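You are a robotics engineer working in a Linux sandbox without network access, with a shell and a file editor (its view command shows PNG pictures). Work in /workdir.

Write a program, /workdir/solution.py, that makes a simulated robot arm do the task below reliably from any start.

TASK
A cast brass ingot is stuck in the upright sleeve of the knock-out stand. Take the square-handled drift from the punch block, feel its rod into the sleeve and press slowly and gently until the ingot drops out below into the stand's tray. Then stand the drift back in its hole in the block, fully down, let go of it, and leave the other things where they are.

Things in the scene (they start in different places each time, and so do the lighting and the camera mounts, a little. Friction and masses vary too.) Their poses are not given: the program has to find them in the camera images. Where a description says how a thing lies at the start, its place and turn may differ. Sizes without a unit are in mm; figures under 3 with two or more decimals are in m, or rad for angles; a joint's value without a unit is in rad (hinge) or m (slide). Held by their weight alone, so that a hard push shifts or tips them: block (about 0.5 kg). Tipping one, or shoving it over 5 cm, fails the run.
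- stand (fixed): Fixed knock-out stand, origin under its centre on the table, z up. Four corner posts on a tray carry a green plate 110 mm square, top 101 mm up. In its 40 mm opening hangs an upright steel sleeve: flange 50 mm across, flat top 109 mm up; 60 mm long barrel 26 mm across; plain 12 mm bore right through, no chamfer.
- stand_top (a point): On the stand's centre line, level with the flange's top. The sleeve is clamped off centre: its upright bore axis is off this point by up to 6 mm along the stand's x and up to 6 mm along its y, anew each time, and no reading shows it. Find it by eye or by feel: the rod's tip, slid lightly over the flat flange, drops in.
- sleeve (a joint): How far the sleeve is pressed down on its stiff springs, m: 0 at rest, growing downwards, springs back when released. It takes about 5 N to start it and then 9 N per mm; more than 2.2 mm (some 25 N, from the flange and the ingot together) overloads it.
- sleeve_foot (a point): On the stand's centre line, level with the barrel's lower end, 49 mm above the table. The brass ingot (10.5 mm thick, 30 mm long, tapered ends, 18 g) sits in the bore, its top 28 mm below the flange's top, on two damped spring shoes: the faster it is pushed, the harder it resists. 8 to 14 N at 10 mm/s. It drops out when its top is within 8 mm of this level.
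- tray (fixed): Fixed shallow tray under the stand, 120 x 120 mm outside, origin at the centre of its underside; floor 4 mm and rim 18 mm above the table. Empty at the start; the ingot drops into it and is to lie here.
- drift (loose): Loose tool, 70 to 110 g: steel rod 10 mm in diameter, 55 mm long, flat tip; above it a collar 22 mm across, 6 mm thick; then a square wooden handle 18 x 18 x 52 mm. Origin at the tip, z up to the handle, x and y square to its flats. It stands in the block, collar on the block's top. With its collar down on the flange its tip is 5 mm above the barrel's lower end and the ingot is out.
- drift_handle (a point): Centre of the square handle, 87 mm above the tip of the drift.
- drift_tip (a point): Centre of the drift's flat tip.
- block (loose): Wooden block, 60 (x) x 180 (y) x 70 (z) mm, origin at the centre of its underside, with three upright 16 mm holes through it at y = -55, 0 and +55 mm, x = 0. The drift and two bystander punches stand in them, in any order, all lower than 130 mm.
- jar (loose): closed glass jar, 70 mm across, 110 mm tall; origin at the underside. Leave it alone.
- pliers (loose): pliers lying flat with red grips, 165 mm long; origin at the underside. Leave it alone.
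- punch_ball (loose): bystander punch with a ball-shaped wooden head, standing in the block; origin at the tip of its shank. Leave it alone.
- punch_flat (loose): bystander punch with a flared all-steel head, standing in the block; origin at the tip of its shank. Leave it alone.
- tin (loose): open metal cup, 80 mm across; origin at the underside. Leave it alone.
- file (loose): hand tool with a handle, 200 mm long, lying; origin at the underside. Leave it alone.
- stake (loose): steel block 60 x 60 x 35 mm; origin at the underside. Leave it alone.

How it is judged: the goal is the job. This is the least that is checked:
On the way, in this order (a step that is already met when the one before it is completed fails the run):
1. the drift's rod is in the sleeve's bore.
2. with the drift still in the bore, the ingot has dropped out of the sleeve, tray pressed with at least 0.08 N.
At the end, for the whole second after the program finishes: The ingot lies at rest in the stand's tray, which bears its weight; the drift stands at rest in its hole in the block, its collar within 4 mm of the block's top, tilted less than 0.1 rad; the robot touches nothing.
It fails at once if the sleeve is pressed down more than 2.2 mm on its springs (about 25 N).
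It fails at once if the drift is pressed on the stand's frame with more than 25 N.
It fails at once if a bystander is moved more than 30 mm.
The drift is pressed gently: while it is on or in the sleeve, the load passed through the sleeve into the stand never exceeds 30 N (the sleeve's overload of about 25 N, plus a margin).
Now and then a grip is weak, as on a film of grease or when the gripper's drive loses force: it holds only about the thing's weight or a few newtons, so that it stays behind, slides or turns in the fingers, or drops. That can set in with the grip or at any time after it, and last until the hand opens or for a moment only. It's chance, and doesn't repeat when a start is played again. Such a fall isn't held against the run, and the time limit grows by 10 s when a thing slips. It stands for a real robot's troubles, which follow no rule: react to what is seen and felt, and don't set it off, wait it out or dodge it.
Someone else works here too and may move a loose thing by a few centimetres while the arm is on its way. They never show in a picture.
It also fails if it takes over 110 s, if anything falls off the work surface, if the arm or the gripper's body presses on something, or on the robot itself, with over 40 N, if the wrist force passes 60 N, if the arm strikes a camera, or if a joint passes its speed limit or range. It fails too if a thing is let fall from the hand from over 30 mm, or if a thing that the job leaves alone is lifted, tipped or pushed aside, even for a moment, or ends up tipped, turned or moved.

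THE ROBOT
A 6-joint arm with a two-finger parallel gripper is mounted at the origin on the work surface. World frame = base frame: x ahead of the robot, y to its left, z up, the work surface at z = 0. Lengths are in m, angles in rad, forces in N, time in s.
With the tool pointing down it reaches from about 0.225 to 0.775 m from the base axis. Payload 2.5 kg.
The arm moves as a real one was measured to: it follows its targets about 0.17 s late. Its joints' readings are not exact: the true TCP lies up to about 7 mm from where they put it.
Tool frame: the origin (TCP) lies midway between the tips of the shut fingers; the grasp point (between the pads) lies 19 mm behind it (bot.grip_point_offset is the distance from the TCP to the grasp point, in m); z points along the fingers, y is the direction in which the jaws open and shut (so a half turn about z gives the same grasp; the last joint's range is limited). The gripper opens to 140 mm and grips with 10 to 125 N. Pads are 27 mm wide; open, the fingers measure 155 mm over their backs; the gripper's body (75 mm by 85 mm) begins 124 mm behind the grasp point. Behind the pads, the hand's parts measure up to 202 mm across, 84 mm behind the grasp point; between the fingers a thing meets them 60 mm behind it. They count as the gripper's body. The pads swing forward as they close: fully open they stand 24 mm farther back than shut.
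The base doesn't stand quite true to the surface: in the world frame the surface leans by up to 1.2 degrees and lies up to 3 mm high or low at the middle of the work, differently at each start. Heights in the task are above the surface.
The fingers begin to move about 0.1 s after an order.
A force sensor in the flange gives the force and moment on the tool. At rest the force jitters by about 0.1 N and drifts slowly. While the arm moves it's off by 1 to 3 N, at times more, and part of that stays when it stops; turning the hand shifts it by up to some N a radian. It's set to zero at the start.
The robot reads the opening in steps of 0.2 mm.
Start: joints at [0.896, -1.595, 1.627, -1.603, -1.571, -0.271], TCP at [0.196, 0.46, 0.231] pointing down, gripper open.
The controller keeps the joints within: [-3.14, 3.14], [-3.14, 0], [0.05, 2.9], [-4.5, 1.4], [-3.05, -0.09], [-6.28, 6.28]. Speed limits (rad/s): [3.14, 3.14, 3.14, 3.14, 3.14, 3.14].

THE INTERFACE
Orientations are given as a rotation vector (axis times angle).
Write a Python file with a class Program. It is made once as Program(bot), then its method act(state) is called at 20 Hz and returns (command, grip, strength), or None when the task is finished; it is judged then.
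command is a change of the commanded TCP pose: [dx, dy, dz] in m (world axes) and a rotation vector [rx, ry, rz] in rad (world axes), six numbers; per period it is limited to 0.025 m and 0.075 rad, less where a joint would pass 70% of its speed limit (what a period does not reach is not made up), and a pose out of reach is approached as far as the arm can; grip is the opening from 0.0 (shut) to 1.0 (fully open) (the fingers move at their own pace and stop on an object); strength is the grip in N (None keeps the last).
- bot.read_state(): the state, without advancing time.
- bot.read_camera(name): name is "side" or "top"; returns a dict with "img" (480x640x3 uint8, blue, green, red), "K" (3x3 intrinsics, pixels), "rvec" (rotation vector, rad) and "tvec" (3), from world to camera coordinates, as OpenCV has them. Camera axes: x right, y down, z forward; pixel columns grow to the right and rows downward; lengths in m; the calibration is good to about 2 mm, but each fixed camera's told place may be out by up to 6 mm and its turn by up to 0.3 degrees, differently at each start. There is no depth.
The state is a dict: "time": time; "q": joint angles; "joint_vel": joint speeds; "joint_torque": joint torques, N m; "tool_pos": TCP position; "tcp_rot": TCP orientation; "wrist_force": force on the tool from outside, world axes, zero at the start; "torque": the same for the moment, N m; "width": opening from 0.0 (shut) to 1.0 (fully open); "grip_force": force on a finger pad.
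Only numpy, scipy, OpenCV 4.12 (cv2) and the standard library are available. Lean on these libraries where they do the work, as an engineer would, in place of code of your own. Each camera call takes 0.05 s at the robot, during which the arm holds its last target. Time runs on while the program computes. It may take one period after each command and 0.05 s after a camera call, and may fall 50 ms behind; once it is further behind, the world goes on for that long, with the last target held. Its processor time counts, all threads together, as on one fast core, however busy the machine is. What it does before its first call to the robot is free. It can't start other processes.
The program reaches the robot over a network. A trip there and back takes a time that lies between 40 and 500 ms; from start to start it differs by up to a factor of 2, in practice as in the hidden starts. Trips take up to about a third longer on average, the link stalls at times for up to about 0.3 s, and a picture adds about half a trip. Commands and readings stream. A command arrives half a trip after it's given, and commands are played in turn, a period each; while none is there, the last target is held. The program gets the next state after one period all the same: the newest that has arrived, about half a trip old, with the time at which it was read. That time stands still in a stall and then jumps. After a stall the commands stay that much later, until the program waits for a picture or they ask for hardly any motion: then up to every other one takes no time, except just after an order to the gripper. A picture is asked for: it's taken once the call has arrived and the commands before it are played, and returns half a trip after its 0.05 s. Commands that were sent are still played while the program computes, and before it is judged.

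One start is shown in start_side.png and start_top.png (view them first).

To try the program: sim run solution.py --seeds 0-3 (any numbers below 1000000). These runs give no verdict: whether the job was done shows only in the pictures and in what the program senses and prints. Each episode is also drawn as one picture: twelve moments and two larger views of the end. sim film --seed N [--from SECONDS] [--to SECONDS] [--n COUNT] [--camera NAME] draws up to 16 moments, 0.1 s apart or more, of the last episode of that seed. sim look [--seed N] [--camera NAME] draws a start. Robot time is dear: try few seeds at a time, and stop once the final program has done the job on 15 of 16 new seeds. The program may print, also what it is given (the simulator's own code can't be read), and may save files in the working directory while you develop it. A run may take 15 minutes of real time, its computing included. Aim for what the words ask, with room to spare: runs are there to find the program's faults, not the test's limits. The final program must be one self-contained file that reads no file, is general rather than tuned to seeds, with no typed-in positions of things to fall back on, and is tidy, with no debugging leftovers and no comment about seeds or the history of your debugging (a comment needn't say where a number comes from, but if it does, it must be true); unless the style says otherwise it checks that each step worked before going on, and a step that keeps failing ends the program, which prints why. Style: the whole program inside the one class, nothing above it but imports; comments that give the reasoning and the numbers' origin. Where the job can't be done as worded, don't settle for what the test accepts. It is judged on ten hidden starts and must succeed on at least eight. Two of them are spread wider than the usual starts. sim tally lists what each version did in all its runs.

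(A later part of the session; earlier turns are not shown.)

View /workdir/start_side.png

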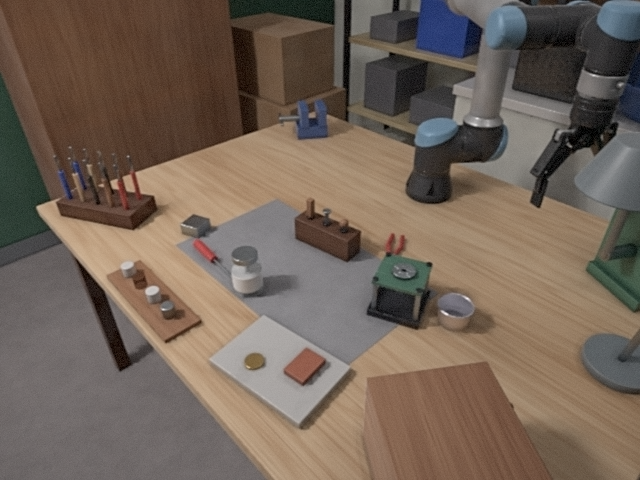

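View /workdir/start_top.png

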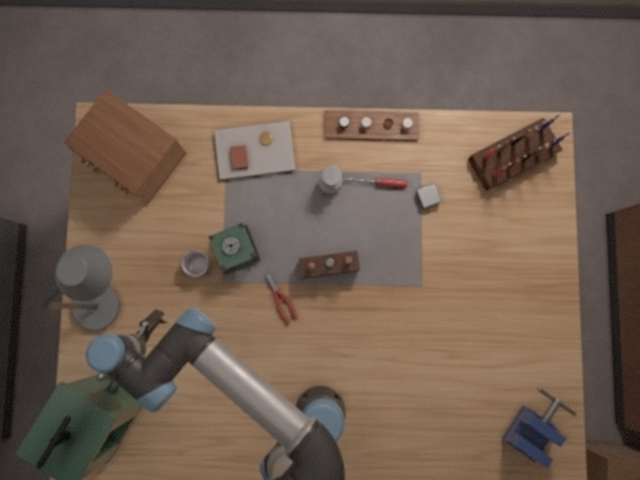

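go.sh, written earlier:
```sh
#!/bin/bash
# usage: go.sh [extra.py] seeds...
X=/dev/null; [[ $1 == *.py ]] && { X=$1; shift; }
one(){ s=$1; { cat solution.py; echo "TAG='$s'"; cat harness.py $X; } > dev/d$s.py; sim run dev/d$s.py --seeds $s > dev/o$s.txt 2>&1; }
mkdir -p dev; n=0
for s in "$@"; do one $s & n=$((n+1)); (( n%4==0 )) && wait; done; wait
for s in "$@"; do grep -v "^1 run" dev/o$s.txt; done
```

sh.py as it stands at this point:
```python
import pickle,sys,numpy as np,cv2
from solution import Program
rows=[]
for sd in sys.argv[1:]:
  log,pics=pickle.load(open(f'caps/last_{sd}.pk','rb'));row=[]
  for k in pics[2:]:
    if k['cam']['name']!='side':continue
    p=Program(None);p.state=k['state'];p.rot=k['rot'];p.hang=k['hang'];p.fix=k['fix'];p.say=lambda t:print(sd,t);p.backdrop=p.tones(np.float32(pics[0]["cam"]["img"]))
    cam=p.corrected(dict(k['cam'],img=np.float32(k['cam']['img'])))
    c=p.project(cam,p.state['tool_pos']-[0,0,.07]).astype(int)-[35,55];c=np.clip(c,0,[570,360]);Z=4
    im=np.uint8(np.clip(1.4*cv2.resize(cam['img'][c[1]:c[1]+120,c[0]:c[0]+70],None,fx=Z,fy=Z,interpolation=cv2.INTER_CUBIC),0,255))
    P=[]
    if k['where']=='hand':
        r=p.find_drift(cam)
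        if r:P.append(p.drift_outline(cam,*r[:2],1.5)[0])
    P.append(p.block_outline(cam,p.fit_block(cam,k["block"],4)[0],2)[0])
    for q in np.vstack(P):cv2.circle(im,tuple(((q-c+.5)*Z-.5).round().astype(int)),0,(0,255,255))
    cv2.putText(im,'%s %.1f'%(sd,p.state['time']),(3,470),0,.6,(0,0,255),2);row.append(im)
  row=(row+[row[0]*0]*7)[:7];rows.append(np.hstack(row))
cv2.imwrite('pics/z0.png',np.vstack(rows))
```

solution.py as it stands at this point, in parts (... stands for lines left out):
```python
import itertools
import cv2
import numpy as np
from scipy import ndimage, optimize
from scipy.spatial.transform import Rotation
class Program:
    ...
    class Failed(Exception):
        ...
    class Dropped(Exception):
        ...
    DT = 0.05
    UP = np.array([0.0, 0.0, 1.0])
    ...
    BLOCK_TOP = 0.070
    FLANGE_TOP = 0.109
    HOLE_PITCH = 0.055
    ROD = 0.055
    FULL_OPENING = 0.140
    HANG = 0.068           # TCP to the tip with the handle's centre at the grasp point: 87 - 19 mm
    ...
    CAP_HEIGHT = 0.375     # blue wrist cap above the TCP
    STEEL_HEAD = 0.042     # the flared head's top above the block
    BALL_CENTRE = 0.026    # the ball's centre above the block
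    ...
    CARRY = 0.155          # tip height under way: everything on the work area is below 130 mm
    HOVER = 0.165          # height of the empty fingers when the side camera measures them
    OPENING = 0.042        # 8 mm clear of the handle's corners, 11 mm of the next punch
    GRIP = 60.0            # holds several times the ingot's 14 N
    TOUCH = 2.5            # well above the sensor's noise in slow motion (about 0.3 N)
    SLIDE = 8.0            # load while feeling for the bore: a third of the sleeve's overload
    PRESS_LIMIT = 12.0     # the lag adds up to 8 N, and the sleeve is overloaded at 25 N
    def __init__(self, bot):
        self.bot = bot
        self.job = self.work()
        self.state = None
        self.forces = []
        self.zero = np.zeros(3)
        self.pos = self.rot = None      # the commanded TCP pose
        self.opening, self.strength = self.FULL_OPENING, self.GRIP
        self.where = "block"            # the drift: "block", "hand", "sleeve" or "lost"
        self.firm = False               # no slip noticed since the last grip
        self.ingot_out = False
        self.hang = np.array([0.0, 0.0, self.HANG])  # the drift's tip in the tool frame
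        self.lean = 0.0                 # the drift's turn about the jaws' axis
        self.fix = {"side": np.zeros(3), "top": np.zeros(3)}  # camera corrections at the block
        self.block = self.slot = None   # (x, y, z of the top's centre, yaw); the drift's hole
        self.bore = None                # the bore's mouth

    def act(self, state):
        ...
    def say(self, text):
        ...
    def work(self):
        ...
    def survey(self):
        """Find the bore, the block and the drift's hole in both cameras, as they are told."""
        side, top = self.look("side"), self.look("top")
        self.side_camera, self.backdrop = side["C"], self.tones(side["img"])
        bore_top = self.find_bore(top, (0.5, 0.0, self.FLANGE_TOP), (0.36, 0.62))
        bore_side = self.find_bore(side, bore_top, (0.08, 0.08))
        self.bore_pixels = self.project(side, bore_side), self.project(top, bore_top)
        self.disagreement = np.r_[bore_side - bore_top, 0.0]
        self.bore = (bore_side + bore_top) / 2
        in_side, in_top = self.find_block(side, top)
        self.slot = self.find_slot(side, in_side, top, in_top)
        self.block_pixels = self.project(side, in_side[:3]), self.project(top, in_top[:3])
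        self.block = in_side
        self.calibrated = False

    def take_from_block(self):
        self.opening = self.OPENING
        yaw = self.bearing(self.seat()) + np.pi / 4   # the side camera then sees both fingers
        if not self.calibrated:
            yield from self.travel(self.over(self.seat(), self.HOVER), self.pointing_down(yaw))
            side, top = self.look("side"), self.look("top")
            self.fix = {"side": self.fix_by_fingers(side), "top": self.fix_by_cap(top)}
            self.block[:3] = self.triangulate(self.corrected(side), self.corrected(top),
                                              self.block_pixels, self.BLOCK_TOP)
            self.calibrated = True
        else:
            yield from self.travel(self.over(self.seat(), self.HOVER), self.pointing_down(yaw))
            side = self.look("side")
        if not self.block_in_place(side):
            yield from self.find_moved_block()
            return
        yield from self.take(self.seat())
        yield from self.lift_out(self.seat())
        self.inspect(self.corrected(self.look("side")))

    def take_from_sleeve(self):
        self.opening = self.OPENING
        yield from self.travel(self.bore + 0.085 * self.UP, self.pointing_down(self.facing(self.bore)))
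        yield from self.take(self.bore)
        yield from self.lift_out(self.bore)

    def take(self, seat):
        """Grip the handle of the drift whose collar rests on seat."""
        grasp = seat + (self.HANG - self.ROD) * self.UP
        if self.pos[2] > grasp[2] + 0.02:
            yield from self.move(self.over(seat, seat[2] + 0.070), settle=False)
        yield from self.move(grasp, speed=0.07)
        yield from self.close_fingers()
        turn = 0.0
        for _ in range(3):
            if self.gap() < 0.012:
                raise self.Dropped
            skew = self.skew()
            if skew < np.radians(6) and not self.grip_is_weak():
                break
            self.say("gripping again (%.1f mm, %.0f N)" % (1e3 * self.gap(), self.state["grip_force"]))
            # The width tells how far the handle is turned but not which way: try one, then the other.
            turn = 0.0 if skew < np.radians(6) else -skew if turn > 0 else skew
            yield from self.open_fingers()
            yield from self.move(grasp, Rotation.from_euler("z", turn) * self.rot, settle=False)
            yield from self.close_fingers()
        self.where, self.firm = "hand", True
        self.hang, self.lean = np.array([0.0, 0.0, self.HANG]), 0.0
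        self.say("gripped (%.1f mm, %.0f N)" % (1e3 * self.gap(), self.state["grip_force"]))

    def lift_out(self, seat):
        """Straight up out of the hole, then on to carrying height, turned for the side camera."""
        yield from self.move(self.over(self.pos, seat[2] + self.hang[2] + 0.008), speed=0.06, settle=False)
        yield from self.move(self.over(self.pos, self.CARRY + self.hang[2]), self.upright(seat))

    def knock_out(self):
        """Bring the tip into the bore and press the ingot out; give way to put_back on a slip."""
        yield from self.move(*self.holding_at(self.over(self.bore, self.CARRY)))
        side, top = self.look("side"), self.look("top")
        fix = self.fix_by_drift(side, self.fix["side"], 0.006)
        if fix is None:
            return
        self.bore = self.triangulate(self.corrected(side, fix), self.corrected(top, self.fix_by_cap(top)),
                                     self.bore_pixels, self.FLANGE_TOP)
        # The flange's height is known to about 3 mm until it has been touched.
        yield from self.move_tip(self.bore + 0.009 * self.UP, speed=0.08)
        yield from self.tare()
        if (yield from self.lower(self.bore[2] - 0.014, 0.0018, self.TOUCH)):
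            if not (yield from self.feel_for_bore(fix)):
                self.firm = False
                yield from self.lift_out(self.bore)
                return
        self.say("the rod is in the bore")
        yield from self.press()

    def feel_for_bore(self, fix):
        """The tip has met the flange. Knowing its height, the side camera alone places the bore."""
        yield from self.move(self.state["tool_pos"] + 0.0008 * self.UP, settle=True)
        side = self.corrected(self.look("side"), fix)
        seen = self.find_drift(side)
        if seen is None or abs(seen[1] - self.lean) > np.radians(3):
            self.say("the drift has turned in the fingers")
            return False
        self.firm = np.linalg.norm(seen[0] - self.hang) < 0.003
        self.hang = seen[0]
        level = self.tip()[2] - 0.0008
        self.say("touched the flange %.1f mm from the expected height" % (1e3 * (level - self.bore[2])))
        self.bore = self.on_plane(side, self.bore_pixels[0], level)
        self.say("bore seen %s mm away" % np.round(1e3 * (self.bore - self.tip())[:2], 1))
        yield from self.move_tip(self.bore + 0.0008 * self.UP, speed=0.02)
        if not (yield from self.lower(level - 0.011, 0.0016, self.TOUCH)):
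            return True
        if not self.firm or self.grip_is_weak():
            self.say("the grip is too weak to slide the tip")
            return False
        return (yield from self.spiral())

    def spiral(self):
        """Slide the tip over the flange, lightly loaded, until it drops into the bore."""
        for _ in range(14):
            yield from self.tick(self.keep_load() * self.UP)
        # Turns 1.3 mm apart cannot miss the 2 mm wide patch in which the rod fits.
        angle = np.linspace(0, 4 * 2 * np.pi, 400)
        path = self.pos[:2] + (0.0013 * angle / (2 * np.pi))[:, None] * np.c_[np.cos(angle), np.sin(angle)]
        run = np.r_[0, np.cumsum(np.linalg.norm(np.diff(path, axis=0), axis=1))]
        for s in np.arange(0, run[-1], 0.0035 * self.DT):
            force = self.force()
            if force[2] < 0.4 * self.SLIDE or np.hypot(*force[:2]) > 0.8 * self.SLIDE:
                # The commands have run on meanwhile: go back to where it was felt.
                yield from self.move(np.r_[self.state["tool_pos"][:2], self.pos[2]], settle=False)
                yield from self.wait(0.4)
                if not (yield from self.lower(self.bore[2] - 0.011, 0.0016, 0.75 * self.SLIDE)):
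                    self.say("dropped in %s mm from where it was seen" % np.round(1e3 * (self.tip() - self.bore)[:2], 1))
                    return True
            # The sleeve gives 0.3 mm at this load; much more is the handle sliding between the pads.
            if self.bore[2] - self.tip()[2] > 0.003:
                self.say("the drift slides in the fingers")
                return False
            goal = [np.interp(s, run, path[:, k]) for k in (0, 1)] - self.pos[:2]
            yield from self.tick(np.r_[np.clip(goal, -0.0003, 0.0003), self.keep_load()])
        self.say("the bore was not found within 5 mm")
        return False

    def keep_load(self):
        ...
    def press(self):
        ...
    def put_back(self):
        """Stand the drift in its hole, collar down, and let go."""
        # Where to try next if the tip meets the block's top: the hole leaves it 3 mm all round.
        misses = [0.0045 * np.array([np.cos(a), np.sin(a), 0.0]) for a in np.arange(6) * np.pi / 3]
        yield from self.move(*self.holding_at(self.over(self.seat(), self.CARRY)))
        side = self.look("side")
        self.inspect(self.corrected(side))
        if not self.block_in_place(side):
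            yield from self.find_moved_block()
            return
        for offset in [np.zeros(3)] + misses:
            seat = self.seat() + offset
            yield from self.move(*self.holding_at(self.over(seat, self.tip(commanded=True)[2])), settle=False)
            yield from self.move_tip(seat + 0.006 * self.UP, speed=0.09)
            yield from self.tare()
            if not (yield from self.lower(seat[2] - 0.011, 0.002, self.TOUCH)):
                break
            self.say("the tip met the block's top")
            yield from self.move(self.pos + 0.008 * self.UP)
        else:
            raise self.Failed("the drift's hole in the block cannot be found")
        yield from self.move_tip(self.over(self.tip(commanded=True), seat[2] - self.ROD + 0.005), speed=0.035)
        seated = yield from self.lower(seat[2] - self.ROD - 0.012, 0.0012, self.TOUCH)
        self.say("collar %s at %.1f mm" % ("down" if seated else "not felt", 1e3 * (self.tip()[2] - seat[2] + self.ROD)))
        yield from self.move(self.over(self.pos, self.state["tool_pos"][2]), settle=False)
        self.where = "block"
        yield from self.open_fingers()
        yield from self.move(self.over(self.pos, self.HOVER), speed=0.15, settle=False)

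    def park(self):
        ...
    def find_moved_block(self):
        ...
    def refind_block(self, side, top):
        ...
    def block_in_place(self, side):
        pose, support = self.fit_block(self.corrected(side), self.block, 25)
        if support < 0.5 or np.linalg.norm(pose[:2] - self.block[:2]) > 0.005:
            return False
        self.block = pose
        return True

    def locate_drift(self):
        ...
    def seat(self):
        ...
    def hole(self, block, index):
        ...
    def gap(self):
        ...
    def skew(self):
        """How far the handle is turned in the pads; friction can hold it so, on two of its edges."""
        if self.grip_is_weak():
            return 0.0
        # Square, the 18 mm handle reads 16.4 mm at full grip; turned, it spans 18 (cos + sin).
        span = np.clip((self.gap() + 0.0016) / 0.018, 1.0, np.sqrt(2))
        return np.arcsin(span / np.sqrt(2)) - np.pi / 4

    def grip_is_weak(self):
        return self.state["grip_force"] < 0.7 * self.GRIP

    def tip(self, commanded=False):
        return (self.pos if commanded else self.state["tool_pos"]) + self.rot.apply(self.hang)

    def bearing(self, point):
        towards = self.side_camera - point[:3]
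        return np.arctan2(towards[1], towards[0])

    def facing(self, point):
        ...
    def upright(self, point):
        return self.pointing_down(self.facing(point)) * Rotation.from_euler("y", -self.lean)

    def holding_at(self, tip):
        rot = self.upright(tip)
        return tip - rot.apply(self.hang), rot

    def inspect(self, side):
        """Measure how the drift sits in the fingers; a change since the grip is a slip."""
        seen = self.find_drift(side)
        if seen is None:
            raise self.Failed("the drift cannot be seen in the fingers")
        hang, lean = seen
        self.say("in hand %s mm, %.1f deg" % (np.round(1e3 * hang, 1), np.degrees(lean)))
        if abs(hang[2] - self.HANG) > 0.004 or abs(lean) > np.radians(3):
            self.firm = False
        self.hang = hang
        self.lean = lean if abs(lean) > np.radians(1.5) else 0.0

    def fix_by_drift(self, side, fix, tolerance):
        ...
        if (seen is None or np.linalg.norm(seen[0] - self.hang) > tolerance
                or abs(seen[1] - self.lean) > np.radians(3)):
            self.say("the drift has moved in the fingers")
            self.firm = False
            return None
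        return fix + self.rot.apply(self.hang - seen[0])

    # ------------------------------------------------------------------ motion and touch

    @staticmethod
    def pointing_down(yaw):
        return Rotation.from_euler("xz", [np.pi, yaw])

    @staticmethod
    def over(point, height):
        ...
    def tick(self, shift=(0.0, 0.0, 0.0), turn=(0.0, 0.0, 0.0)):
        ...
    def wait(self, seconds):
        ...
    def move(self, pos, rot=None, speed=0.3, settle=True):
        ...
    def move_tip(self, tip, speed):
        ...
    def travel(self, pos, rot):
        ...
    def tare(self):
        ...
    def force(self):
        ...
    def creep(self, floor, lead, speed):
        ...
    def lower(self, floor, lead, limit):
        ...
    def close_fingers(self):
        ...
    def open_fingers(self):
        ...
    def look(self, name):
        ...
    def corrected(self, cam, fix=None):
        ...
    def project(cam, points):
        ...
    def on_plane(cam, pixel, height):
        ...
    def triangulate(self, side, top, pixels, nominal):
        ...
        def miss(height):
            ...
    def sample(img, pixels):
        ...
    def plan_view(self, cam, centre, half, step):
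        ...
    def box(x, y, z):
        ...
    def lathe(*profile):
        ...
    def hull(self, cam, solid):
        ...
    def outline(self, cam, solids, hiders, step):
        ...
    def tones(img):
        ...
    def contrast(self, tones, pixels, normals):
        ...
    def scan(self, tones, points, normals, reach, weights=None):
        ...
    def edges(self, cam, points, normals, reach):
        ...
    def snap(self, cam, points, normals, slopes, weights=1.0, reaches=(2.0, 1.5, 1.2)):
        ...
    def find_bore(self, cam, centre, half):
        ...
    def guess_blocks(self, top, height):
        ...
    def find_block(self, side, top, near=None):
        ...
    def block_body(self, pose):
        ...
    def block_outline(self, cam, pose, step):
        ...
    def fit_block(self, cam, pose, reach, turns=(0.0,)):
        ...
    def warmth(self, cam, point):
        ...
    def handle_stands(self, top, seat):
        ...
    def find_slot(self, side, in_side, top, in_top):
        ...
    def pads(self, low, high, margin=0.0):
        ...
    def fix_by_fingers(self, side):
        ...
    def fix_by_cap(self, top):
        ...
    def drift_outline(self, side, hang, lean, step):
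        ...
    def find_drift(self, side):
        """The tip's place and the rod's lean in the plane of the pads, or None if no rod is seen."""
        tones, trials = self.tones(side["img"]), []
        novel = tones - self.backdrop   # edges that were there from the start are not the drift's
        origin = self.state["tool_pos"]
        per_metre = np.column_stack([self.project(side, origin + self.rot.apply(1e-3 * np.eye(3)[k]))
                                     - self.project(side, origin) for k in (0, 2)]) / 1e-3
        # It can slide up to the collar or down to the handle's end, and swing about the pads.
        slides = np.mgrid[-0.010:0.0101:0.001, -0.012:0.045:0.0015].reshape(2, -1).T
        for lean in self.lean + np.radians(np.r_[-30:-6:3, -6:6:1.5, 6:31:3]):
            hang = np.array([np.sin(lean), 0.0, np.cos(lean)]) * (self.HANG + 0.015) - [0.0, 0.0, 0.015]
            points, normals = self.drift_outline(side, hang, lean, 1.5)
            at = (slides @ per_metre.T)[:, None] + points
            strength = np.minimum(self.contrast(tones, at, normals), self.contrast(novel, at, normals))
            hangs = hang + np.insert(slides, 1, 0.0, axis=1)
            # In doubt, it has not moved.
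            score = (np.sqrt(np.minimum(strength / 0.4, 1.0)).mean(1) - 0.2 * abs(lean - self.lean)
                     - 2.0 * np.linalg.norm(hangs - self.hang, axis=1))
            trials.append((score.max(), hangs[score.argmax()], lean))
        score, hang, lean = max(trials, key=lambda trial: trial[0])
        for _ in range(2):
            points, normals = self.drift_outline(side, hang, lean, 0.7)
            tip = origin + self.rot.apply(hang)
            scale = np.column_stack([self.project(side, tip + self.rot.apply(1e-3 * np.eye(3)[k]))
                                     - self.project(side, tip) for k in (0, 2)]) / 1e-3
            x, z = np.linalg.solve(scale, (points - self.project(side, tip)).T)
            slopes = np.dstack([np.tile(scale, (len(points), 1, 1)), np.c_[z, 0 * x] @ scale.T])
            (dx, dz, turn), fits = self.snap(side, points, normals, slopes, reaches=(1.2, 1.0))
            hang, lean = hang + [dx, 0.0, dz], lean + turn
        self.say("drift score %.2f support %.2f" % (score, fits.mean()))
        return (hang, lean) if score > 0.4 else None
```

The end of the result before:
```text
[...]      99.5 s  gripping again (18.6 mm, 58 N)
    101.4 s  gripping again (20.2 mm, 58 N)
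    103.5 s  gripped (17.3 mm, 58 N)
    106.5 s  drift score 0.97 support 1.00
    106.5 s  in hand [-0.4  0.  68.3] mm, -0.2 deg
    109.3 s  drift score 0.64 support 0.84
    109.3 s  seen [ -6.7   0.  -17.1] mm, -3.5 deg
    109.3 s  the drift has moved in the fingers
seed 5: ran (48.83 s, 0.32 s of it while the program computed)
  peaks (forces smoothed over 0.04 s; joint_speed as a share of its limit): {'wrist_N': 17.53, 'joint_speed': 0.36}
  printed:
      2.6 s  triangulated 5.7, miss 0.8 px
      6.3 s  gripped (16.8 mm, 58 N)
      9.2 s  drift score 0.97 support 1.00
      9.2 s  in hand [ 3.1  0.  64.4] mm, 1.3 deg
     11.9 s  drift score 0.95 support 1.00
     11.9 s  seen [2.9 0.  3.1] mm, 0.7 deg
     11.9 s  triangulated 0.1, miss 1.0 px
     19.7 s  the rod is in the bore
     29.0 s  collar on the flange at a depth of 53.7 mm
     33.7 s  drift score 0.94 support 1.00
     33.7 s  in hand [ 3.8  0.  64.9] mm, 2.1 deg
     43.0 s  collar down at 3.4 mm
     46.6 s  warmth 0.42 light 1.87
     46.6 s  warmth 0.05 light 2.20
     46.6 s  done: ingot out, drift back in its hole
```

```bash
cd /workdir; cat > sh.py <<'E'
import pickle,sys,numpy as np,cv2
from solution import Program
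ims=[];np.set_printoptions(precision=1,suppress=True)
for sd in sys.argv[1:]:
  log,pics=pickle.load(open(f'caps/last_{sd}.pk','rb'));row=[]
  for k in pics[2:]:
    if k['cam']['name']!='side' or k['where']!='hand' or np.linalg.norm((k['state']['tool_pos']-k['bore'])[:2])>.03:continue
    p=Program(None);p.state=k['state'];p.rot=k['rot'];p.hang=k['hang'];p.fix=k['fix'];out=[];p.say=out.append;p.backdrop=p.tones(np.float32(pics[0]["cam"]["img"]))
    cam=p.corrected(dict(k['cam'],img=np.float32(k['cam']['img'])))
    c=p.project(cam,p.state['tool_pos']-[0,0,.03]).astype(int)-[17,28];Z=8
    im=np.uint8(np.clip(1.4*cv2.resize(cam['img'][c[1]:c[1]+56,c[0]:c[0]+34],None,fx=Z,fy=Z,interpolation=cv2.INTER_CUBIC),0,255))
    r=p.find_drift(cam)
    if r:
      print(sd,'%.1f'%p.state['time'],(r[0]-p.hang)*1e3,'%.1f'%np.degrees(r[1]),out)
      for q in p.drift_outline(cam,*r[:2],1.5)[0]:cv2.circle(im,tuple(((q-c+.5)*Z-.5).round().astype(int)),1,(0,255,255))
    cv2.putText(im,'%s %.1f'%(sd,p.state['time']),(3,20),0,.6,(0,0,255),2);ims.append(im)
ims=ims[:21];ims+=[ims[0]*0]*(-len(ims)%7)
cv2.imwrite('pics/z0.png',np.vstack([np.hstack(ims[i:i+7]) for i in range(0,len(ims),7)]))
E
mkdir -p keep; for s in 2 3 4 5; do cp caps/last_$s.pk caps/last_a$s.pk; done; python3 sh.py a2 a3 a4 a5
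```

View /workdir/pics/z0.png

```text
a2 17.0 [-0.3  0.  -0.6] 2.3 ['drift score 0.72 support 0.86']
a2 21.8 [ -6.    0.  -10.9] -8.1 ['drift score 0.67 support 0.64']
a2 55.1 [ -3.    0.  -11.4] -4.7 ['drift score 0.70 support 0.84']
a2 101.0 [ -4.1   0.  -16.3] -8.2 ['drift score 0.69 support 0.73']
a3 11.1 [ 2.5  0.  -1.5] 1.2 ['drift score 0.91 support 1.00']
a3 15.7 [ 3.9  0.  -7.3] 4.1 ['drift score 0.75 support 0.79']
a3 44.6 [ 2.5  0.  -1.6] 0.1 ['drift score 0.90 support 0.93']
a3 49.2 [ 4.1  0.  -6.2] 1.8 ['drift score 0.76 support 0.69']
a3 80.0 [ 2.5  0.  -2. ] 1.4 ['drift score 0.93 support 0.97']
a3 85.1 [ 4.2  0.  -2.5] 2.7 ['drift score 0.74 support 0.75']
a3 116.9 [ 2.4  0.  -2.9] 1.4 ['drift score 0.89 support 1.00']
a3 121.5 [ 4.   0.  -6.3] 3.4 ['drift score 0.75 support 0.69']
a4 18.6 [-1.2  0.  -1.1] 1.2 ['drift score 0.78 support 0.94']
a4 23.3 [ -4.9   0.  -19.1] 0.5 ['drift score 0.59 support 0.71']
a4 51.3 [-7.1  0.  -8.7] -3.9 ['drift score 0.66 support 0.78']
a4 81.5 [ -6.4   0.  -17.8] -3.3 ['drift score 0.64 support 0.83']
a5 11.9 [2.9 0.  3.1] 0.7 ['drift score 0.95 support 1.00']
```

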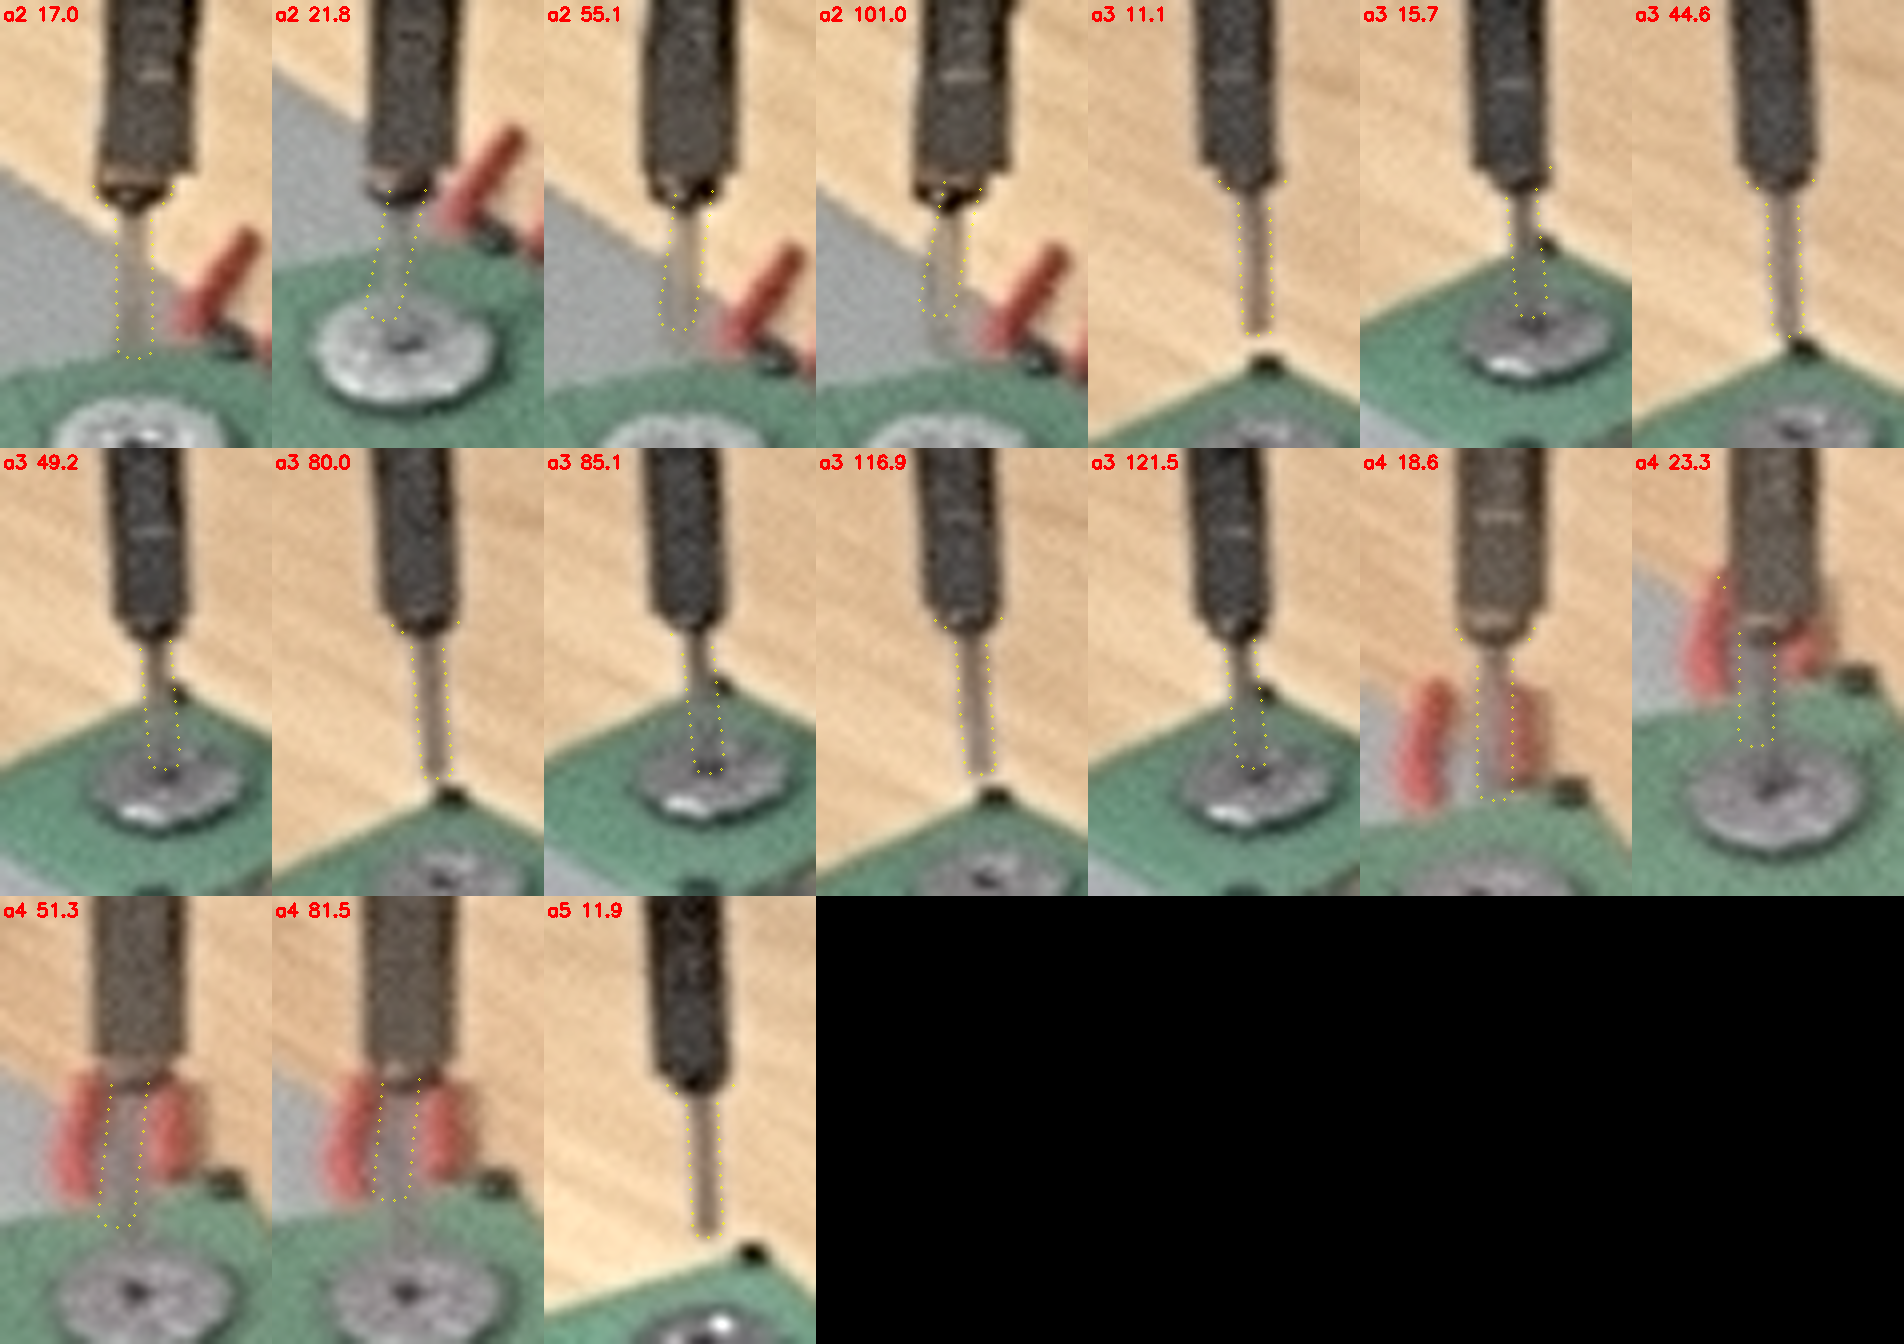

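```bash
cd /workdir; python3 - <<'E'
s=open('solution.py').read()
def sub(a,b,new):
    global s
    i=s.index(a);j=s.index(b,i);s=s[:i]+new+s[j:]
def rep(a,b):
    global s
    assert a in s,a
    s=s.replace(a,b)
sub("        yield from self.take(self.seat())\n","    def take_from_sleeve",'''        yield from self.take(self.seat())
        yield from self.lift_out(self.seat())
        side = yield from self.inspect(self.seat())
        low = self.hang[2] - self.HANG
        self.firm = abs(low) < 0.007 and abs(self.lean) < np.radians(4)
        if self.firm and not self.grip_is_weak():
            # The collar lay on the block, so how the drift hangs tells the block's true height.
            self.block[:3] = self.on_plane(side, self.project(side, self.block[:3]), self.block[2] - low)

''')
sub("        yield from self.close_fingers()\n        turn = 0.0","        self.where, self.firm = \"hand\", True",'''        start, turn, felt = self.rot, 0.0, []
        for attempt in range(4):
            yield from self.close_fingers()
            if self.gap() < 0.012:
                raise self.Dropped
            if attempt == 3 or (self.skew() < np.radians(10) and not self.grip_is_weak()):
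                break
            self.say("gripping again (%.1f mm, %.0f N)" % (1e3 * self.gap(), self.state["grip_force"]))
            if not self.grip_is_weak():
                # One width tells how far the handle is turned, but only a second one which way.
                felt.append((turn, self.skew()))
                turns = np.radians(np.arange(-45, 45))
                turn = turns[np.argmin(sum((abs((turns - at + np.pi / 4) % (np.pi / 2) - np.pi / 4) - skew) ** 2
                                           for at, skew in felt))]
            yield from self.open_fingers()
            yield from self.move(grasp, Rotation.from_euler("z", turn) * start, settle=False)
''')
sub("        if self.grip_is_weak():\n            return 0.0","    def grip_is_weak",'''        # Widths read at full grip with the hand turned by known angles; the pads give about 2 mm.
        return np.radians(np.interp(1e3 * self.gap(), (16.5, 18.3, 20.2, 21.4, 21.9, 22.4), (0, 8, 17, 25, 31, 42)))

''')
sub("    def lift_out","    def spiral",'''    def lift_out(self, seat):
        """Straight up out of the hole, then on to carrying height."""
        yield from self.move(self.over(self.pos, seat[2] + self.hang[2] + 0.008), speed=0.06, settle=False)
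        yield from self.move(self.over(self.pos, self.CARRY + self.hang[2]), settle=False)

    def knock_out(self):
        """Bring the tip into the bore and press the ingot out; give way to put_back on a slip."""
        side, hang, lean = yield from self.show_drift(self.bore, self.fix["side"])
        top = self.look("top")
        # Up to some 4 mm are the errors of arm and camera, which differ from those at the block.
        if np.linalg.norm(hang - self.hang) > 0.008 or abs(lean - self.lean) > np.radians(3):
            self.say("the drift has moved in the fingers")
            self.firm = False
            return
        fix = self.fix["side"] + self.rot.apply(self.hang - hang)
        side = self.corrected(side, self.rot.apply(self.hang - hang))
        self.bore = self.triangulate(side, self.corrected(top, self.fix_by_cap(top)),
                                     self.bore_pixels, self.FLANGE_TOP)
        # The flange's height is known to about 4 mm until it has been touched.
        yield from self.approach(self.bore + 0.008 * self.UP)
        if (yield from self.lower(self.bore[2] - 0.014, 0.0018, self.TOUCH)):
            if not (yield from self.feel_for_bore(side, fix)):
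                self.firm = False
                yield from self.lift_out(self.bore)
                return
        self.say("the rod is in the bore")
        yield from self.press()

    def feel_for_bore(self, side, fix):
        """The tip has met the flange. Knowing its height, the side camera alone places the bore."""
        level = self.tip()[2]
        self.say("touched the flange %.1f mm from the expected height" % (1e3 * (level - self.bore[2])))
        yield from self.move(self.state["tool_pos"] + 0.001 * self.UP)
        if self.grip_is_weak() or level < self.bore[2] - 0.005:
            # The handle may have slid up between the pads before the touch was felt.
            yield from self.lift_out(self.bore)
            side, hang, lean = yield from self.show_drift(self.bore, fix)
            if abs(lean - self.lean) > np.radians(3):
                self.say("the drift has turned in the fingers")
                return False
            self.firm = self.hang[2] - hang[2] < 0.002
            level, self.hang = level + self.hang[2] - hang[2], hang
            yield from self.approach(self.on_plane(side, self.bore_pixels[0], level) + 0.004 * self.UP)
        self.bore = self.on_plane(side, self.bore_pixels[0], level)
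        self.say("bore seen %s mm away" % np.round(1e3 * (self.bore - self.tip())[:2], 1))
        yield from self.move_tip(self.over(self.bore, self.tip(commanded=True)[2]), speed=0.02)
        if not (yield from self.lower(level - self.play(), 0.0016, self.TOUCH)):
            return True
        if not self.firm or self.grip_is_weak():
            self.say("the grip is too weak to slide the tip")
            return False
        return (yield from self.spiral())

''')
rep("self.lower(self.bore[2] - 0.011, 0.0016","self.lower(self.bore[2] - self.play(), 0.0016")
sub("        yield from self.move(*self.holding_at(self.over(self.seat(), self.CARRY)))","        if not self.block_in_place",'''        side = yield from self.inspect(self.seat())
''')
sub("            yield from self.move(*self.holding_at(self.over(seat, self.tip(","                break\n            self.say(\"the tip met",'''            yield from self.approach(seat + 0.005 * self.UP)
            if not (yield from self.lower(seat[2] - self.play(), 0.002, self.TOUCH)):
''')
rep("self.move(self.pos + 0.008 * self.UP)","self.move(self.over(self.pos, seat[2] + self.hang[2] + 0.005), settle=False)")
rep("seat[2] - self.ROD + 0.005), speed=0.035","seat[2] - self.ROD + 0.004), speed=0.035")
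rep('''            side = self.look("side")
        if not self.block_in_place(side):''','''            side = self.look("side")
        if not self.block_in_place(self.corrected(side)):''')
rep("self.fit_block(self.corrected(side), self.block, 25)","self.fit_block(side, self.block, 25)")
sub("    def inspect","    # ------------------------------------------------------------------ motion",'''    def play(self):
        """How deep the tip must go to prove it is in a hole: the handle may slide, down to the collar."""
        return max(self.hang[2] - self.ROD - 0.006, 0.0) + 0.004

    def viewpoints(self, point):
        """Places for the tip near point, best first.

        The shiny rod vanishes before the grey mat, but stands out before the light, yellow table.
        """
        across = np.array([-np.sin(self.bearing(point)), np.cos(self.bearing(point)), 0.0])
        window = np.array([u * across + z * self.UP for u in np.linspace(-0.015, 0.015, 7)
                           for z in np.linspace(-0.012, 0.07, 20)])
        tips = np.array([self.over(point, self.CARRY + z) + u * across
                         for u in np.linspace(-0.06, 0.06, 7) for z in np.linspace(0.0, 0.09, 7)])
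        behind = self.sample(self.backdrop, self.project(self.corrected(self.side), tips[:, None] + window))
        merit = np.percentile(behind @ [1.0, 0.0, 0.5], 8, axis=1) - 1.5 * np.linalg.norm(tips - point, axis=1)
        for _ in range(3):
            best = tips[merit.argmax()]
            merit[np.linalg.norm(tips - best, axis=1) < 0.035] = -np.inf
            yield best

    def show_drift(self, point, fix):
        """Hold the drift up near point and measure it: the corrected picture, hang and lean."""
        for tip in self.viewpoints(point):
            yield from self.move(*self.holding_at(tip))
            side = self.corrected(self.look("side"), fix)
            seen = self.find_drift(side)
            if seen is not None:
                self.say("at %s seen %s mm, %.1f deg" % (np.round(1e3 * (tip - point)), np.round(1e3 * seen[0], 1), np.degrees(seen[1])))
                return (side, *seen)
        raise self.Failed("the drift cannot be seen in the fingers")

    def inspect(self, point):
        """Take the drift as it now sits in the fingers. A lean under 1.5 degrees is the measurement's own."""
        side, self.hang, lean = yield from self.show_drift(point, self.fix["side"])
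        self.lean = lean if abs(lean) > np.radians(1.5) else 0.0
        return side

    def approach(self, tip):
        """Bring the upright drift over a point, then down to it, ready to feel."""
        yield from self.move(*self.holding_at(self.over(tip, self.tip(commanded=True)[2])), settle=False)
        yield from self.move_tip(tip, speed=0.09)
        yield from self.tare()

''')
rep('self.side_camera, self.backdrop = side["C"], self.tones','self.side, self.backdrop = side, self.tones')
rep('self.side_camera - point','self.side["C"] - point')
rep("return (hang, lean) if score > 0.4 else None","return (hang, lean) if score > 0.6 and fits.mean() > 0.85 else None")
rep("        self.firm = False\n        yield from self.lift_out(self.bore)\n\n    def put_back","        self.firm = False\n        yield from self.lift_out(self.bore)\n\n    def put_back")
open('solution.py','w').write(s)
E
python3 - <<'E'
import pickle,numpy as np
for s in('a2','a3','a4'):
    log,_=pickle.load(open(f'/workdir/caps/last_{s}.pk','rb'));last=None
    for st,p in log:
        k=(round(st['width']*140),round(st['grip_force']/5)*5)
        if k!=last and k[1]>0:print('%.1f'%st['time'],k,end=' ')
        last=k
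    print('\n')
E
./go.sh 2 3 4 6 | grep -v "drawn"
```

```text
7.0 (24, 5) 7.0 (24, 15) 7.5 (22, 60) 7.9 (23, 35) 9.2 (24, 15) 9.3 (20, 5) 9.4 (18, 15) 9.5 (18, 5) 12.0 (18, 15) 12.1 (16, 60) 42.7 (25, 10) 42.8 (24, 15) 43.2 (24, 20) 45.3 (25, 10) 45.4 (24, 15) 45.8 (22, 60) 47.7 (22, 15) 48.0 (20, 60) 49.6 (24, 5) 49.6 (23, 15) 50.0 (21, 60) 90.2 (22, 35) 95.5 (19, 5) 95.6 (18, 15) 95.8 (16, 60) 

5.5 (18, 15) 5.8 (17, 60) 34.6 (25, 10) 34.7 (24, 15) 35.1 (22, 60) 36.8 (22, 10) 36.8 (22, 15) 37.0 (18, 15) 39.5 (18, 15) 39.7 (17, 60) 68.2 (25, 10) 68.3 (24, 15) 68.7 (22, 60) 69.2 (25, 5) 70.4 (22, 10) 70.5 (22, 15) 70.8 (19, 60) 71.2 (21, 35) 72.3 (23, 15) 72.7 (21, 60) 73.3 (24, 5) 74.8 (18, 15) 75.0 (17, 60) 76.1 (17, 30) 76.1 (18, 15) 100.2 (18, 10) 105.1 (25, 10) 105.2 (24, 15) 105.5 (23, 60) 105.6 (22, 60) 107.3 (22, 15) 107.6 (19, 60) 109.1 (23, 15) 109.5 (22, 60) 109.5 (21, 60) 111.4 (18, 5) 111.5 (18, 15) 111.7 (17, 60) 

7.2 (22, 15) 7.5 (20, 60) 8.0 (21, 35) 9.0 (24, 15) 9.4 (22, 60) 9.9 (23, 30) 11.2 (21, 10) 11.2 (20, 15) 11.5 (18, 60) 11.9 (19, 35) 12.8 (22, 15) 13.1 (20, 60) 43.8 (23, 5) 43.9 (22, 15) 44.2 (20, 60) 44.7 (21, 35) 45.8 (20, 10) 45.9 (19, 15) 46.1 (17, 60) 64.4 (18, 35) 69.2 (24, 15) 69.7 (22, 60) 70.1 (24, 5) 71.4 (24, 15) 71.8 (22, 60) 73.4 (25, 5) 73.5 (24, 15) 73.9 (22, 60) 75.7 (24, 10) 75.8 (23, 15) 76.1 (22, 60) 76.2 (21, 60) 94.2 (22, 35) 99.0 (21, 15) 99.4 (19, 60) 100.8 (23, 5) 100.9 (22, 15) 101.3 (20, 60) 103.1 (19, 15) 103.3 (17, 60) 

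seed 2: ran (58.02 s, 0.31 s of it while the program computed)
  peaks (forces smoothed over 0.04 s; joint_speed as a share of its limit): {'wrist_N': 12.01, 'joint_speed': 0.45}
  printed:
      3.9 s  triangulated 4.8, miss 0.7 px
      7.5 s  gripping again (21.7 mm, 58 N)
     10.8 s  gripping again (18.0 mm, 3 N)
     12.5 s  gripped (16.4 mm, 58 N)
     16.6 s  drift score 0.90 support 1.00
     16.6 s  at [-17.  10.  80.] seen [-2.2  0.  71.6] mm, 1.3 deg
     18.9 s  drift score 0.82 support 1.00
     18.9 s  at [ 0.  0. 91.] seen [-3.5  0.  69.4] mm, 1.5 deg
     18.9 s  triangulated 2.6, miss 0.5 px
     27.5 s  the rod is in the bore
     37.9 s  collar on the flange at a depth of 52.5 mm
     41.5 s  drift score 0.92 support 1.00
     41.5 s  at [-17.  10.  84.] seen [-2.1  0.  71.3] mm, 1.1 deg
     52.1 s  collar down at 0.5 mm
     55.8 s  warmth 0.51 light 1.71
     55.8 s  warmth 0.09 light 2.04
     55.8 s  done: ingot out, drift back in its hole
seed 3: ran (58.49 s, 0.34 s of it while the program computed)
  peaks (forces smoothed over 0.04 s; joint_speed as a share of its limit): {'wrist_N': 16.84, 'joint_speed': 0.35}
  printed:
      2.5 s  triangulated 1.3, miss 1.2 px
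      6.9 s  gripping again (17.6 mm, 16 N)
      8.5 s  gripped (16.6 mm, 59 N)
     12.1 s  drift score 0.92 support 1.00
     12.1 s  at [ 12. -16.  84.] seen [ 4.8  0.  71.1] mm, 0.8 deg
     14.5 s  drift score 0.92 support 1.00
     14.5 s  at [ 16. -12.  46.] seen [ 7.4  0.  69.6] mm, 0.6 deg
     14.5 s  triangulated -0.7, miss 1.5 px
     18.5 s  touched the flange 1.2 mm from the expected height
     19.0 s  bore seen [1.2 1.7] mm away
     27.7 s  dropped in [-1.8  0.5] mm from where it was seen
     27.7 s  the rod is in the bore
     36.8 s  collar on the flange at a depth of 54.7 mm
     40.5 s  drift score 0.92 support 1.00
     40.5 s  at [ 12. -16.  87.] seen [ 4.9  0.  71. ] mm, 0.4 deg
     43.5 s  the tip met the block's top
     44.9 s  the tip met the block's top
     53.1 s  collar down at 5.0 mm
     56.4 s  warmth 0.46 light 1.37
     56.4 s  warmth 0.08 light 1.66
     56.4 s  done: ingot out, drift back in its hole
seed 4: ran (58.63 s, 0.26 s of it while the program computed)
  peaks (forces smoothed over 0.04 s; joint_speed as a share of its limit): {'wrist_N': 13.84, 'joint_speed': 0.5}
  printed:
      4.2 s  triangulated 11.7, miss 0.8 px
      7.7 s  gripping again (20.2 mm, 58 N)
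      9.6 s  gripping again (22.1 mm, 58 N)
     12.9 s  gripping again (18.0 mm, 2 N)
     14.5 s  gripped (16.4 mm, 59 N)
     18.3 s  drift score 0.90 support 1.00
     18.3 s  at [ 0.  0. 73.] seen [-1.2  0.  68.8] mm, 0.1 deg
     20.9 s  drift score 0.76 support 1.00
     20.9 s  at [-28.  28.  61.] seen [-3.9  0.  66.4] mm, 0.3 deg
     20.9 s  triangulated 7.7, miss 1.3 px
     25.4 s  touched the flange 0.9 mm from the expected height
     25.9 s  bore seen [0.9 0.9] mm away
     29.7 s  the rod is in the bore
     40.0 s  collar on the flange at a depth of 54.8 mm
     44.0 s  drift score 0.95 support 1.00
     44.0 s  at [ 0.  0. 74.] seen [-1.6  0.  69. ] mm, -0.2 deg
     53.0 s  collar down at 0.1 mm
     56.5 s  warmth 0.53 light 1.48
     56.5 s  warmth 0.06 light 1.84
     56.5 s  done: ingot out, drift back in its hole
seed 6: ran (51.69 s, 0.33 s of it while the program computed)
  peaks (forces smoothed over 0.04 s; joint_speed as a share of its limit): {'wrist_N': 16.38, 'joint_speed': 0.46}
  printed:
      3.5 s  triangulated 6.5, miss 1.1 px
      6.8 s  gripped (16.6 mm, 58 N)
     10.1 s  drift score 0.74 support 1.00
     10.1 s  at [ 0.  0. 79.] seen [ 1.2  0.  66.4] mm, 0.6 deg
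     12.1 s  drift score 0.73 support 1.00
     12.1 s  at [ 23. -32.  46.] seen [-1.   0.  66.7] mm, -0.0 deg
     12.1 s  triangulated 6.0, miss 1.1 px
     15.8 s  touched the flange 4.0 mm from the expected height
     16.4 s  bore seen [4.3 3.1] mm away
     24.1 s  dropped in [-1.6  0.9] mm from where it was seen
     24.1 s  the rod is in the bore
     34.2 s  collar on the flange at a depth of 55.0 mm
     37.8 s  drift score 0.72 support 1.00
     37.8 s  at [ 0.  0. 77.] seen [ 0.6  0.  66.1] mm, 0.3 deg
     46.2 s  collar down at 0.4 mm
     49.7 s  warmth 0.49 light 1.43
     49.7 s  warmth 0.09 light 1.95
     49.7 s  done: ingot out, drift back in its hole
```

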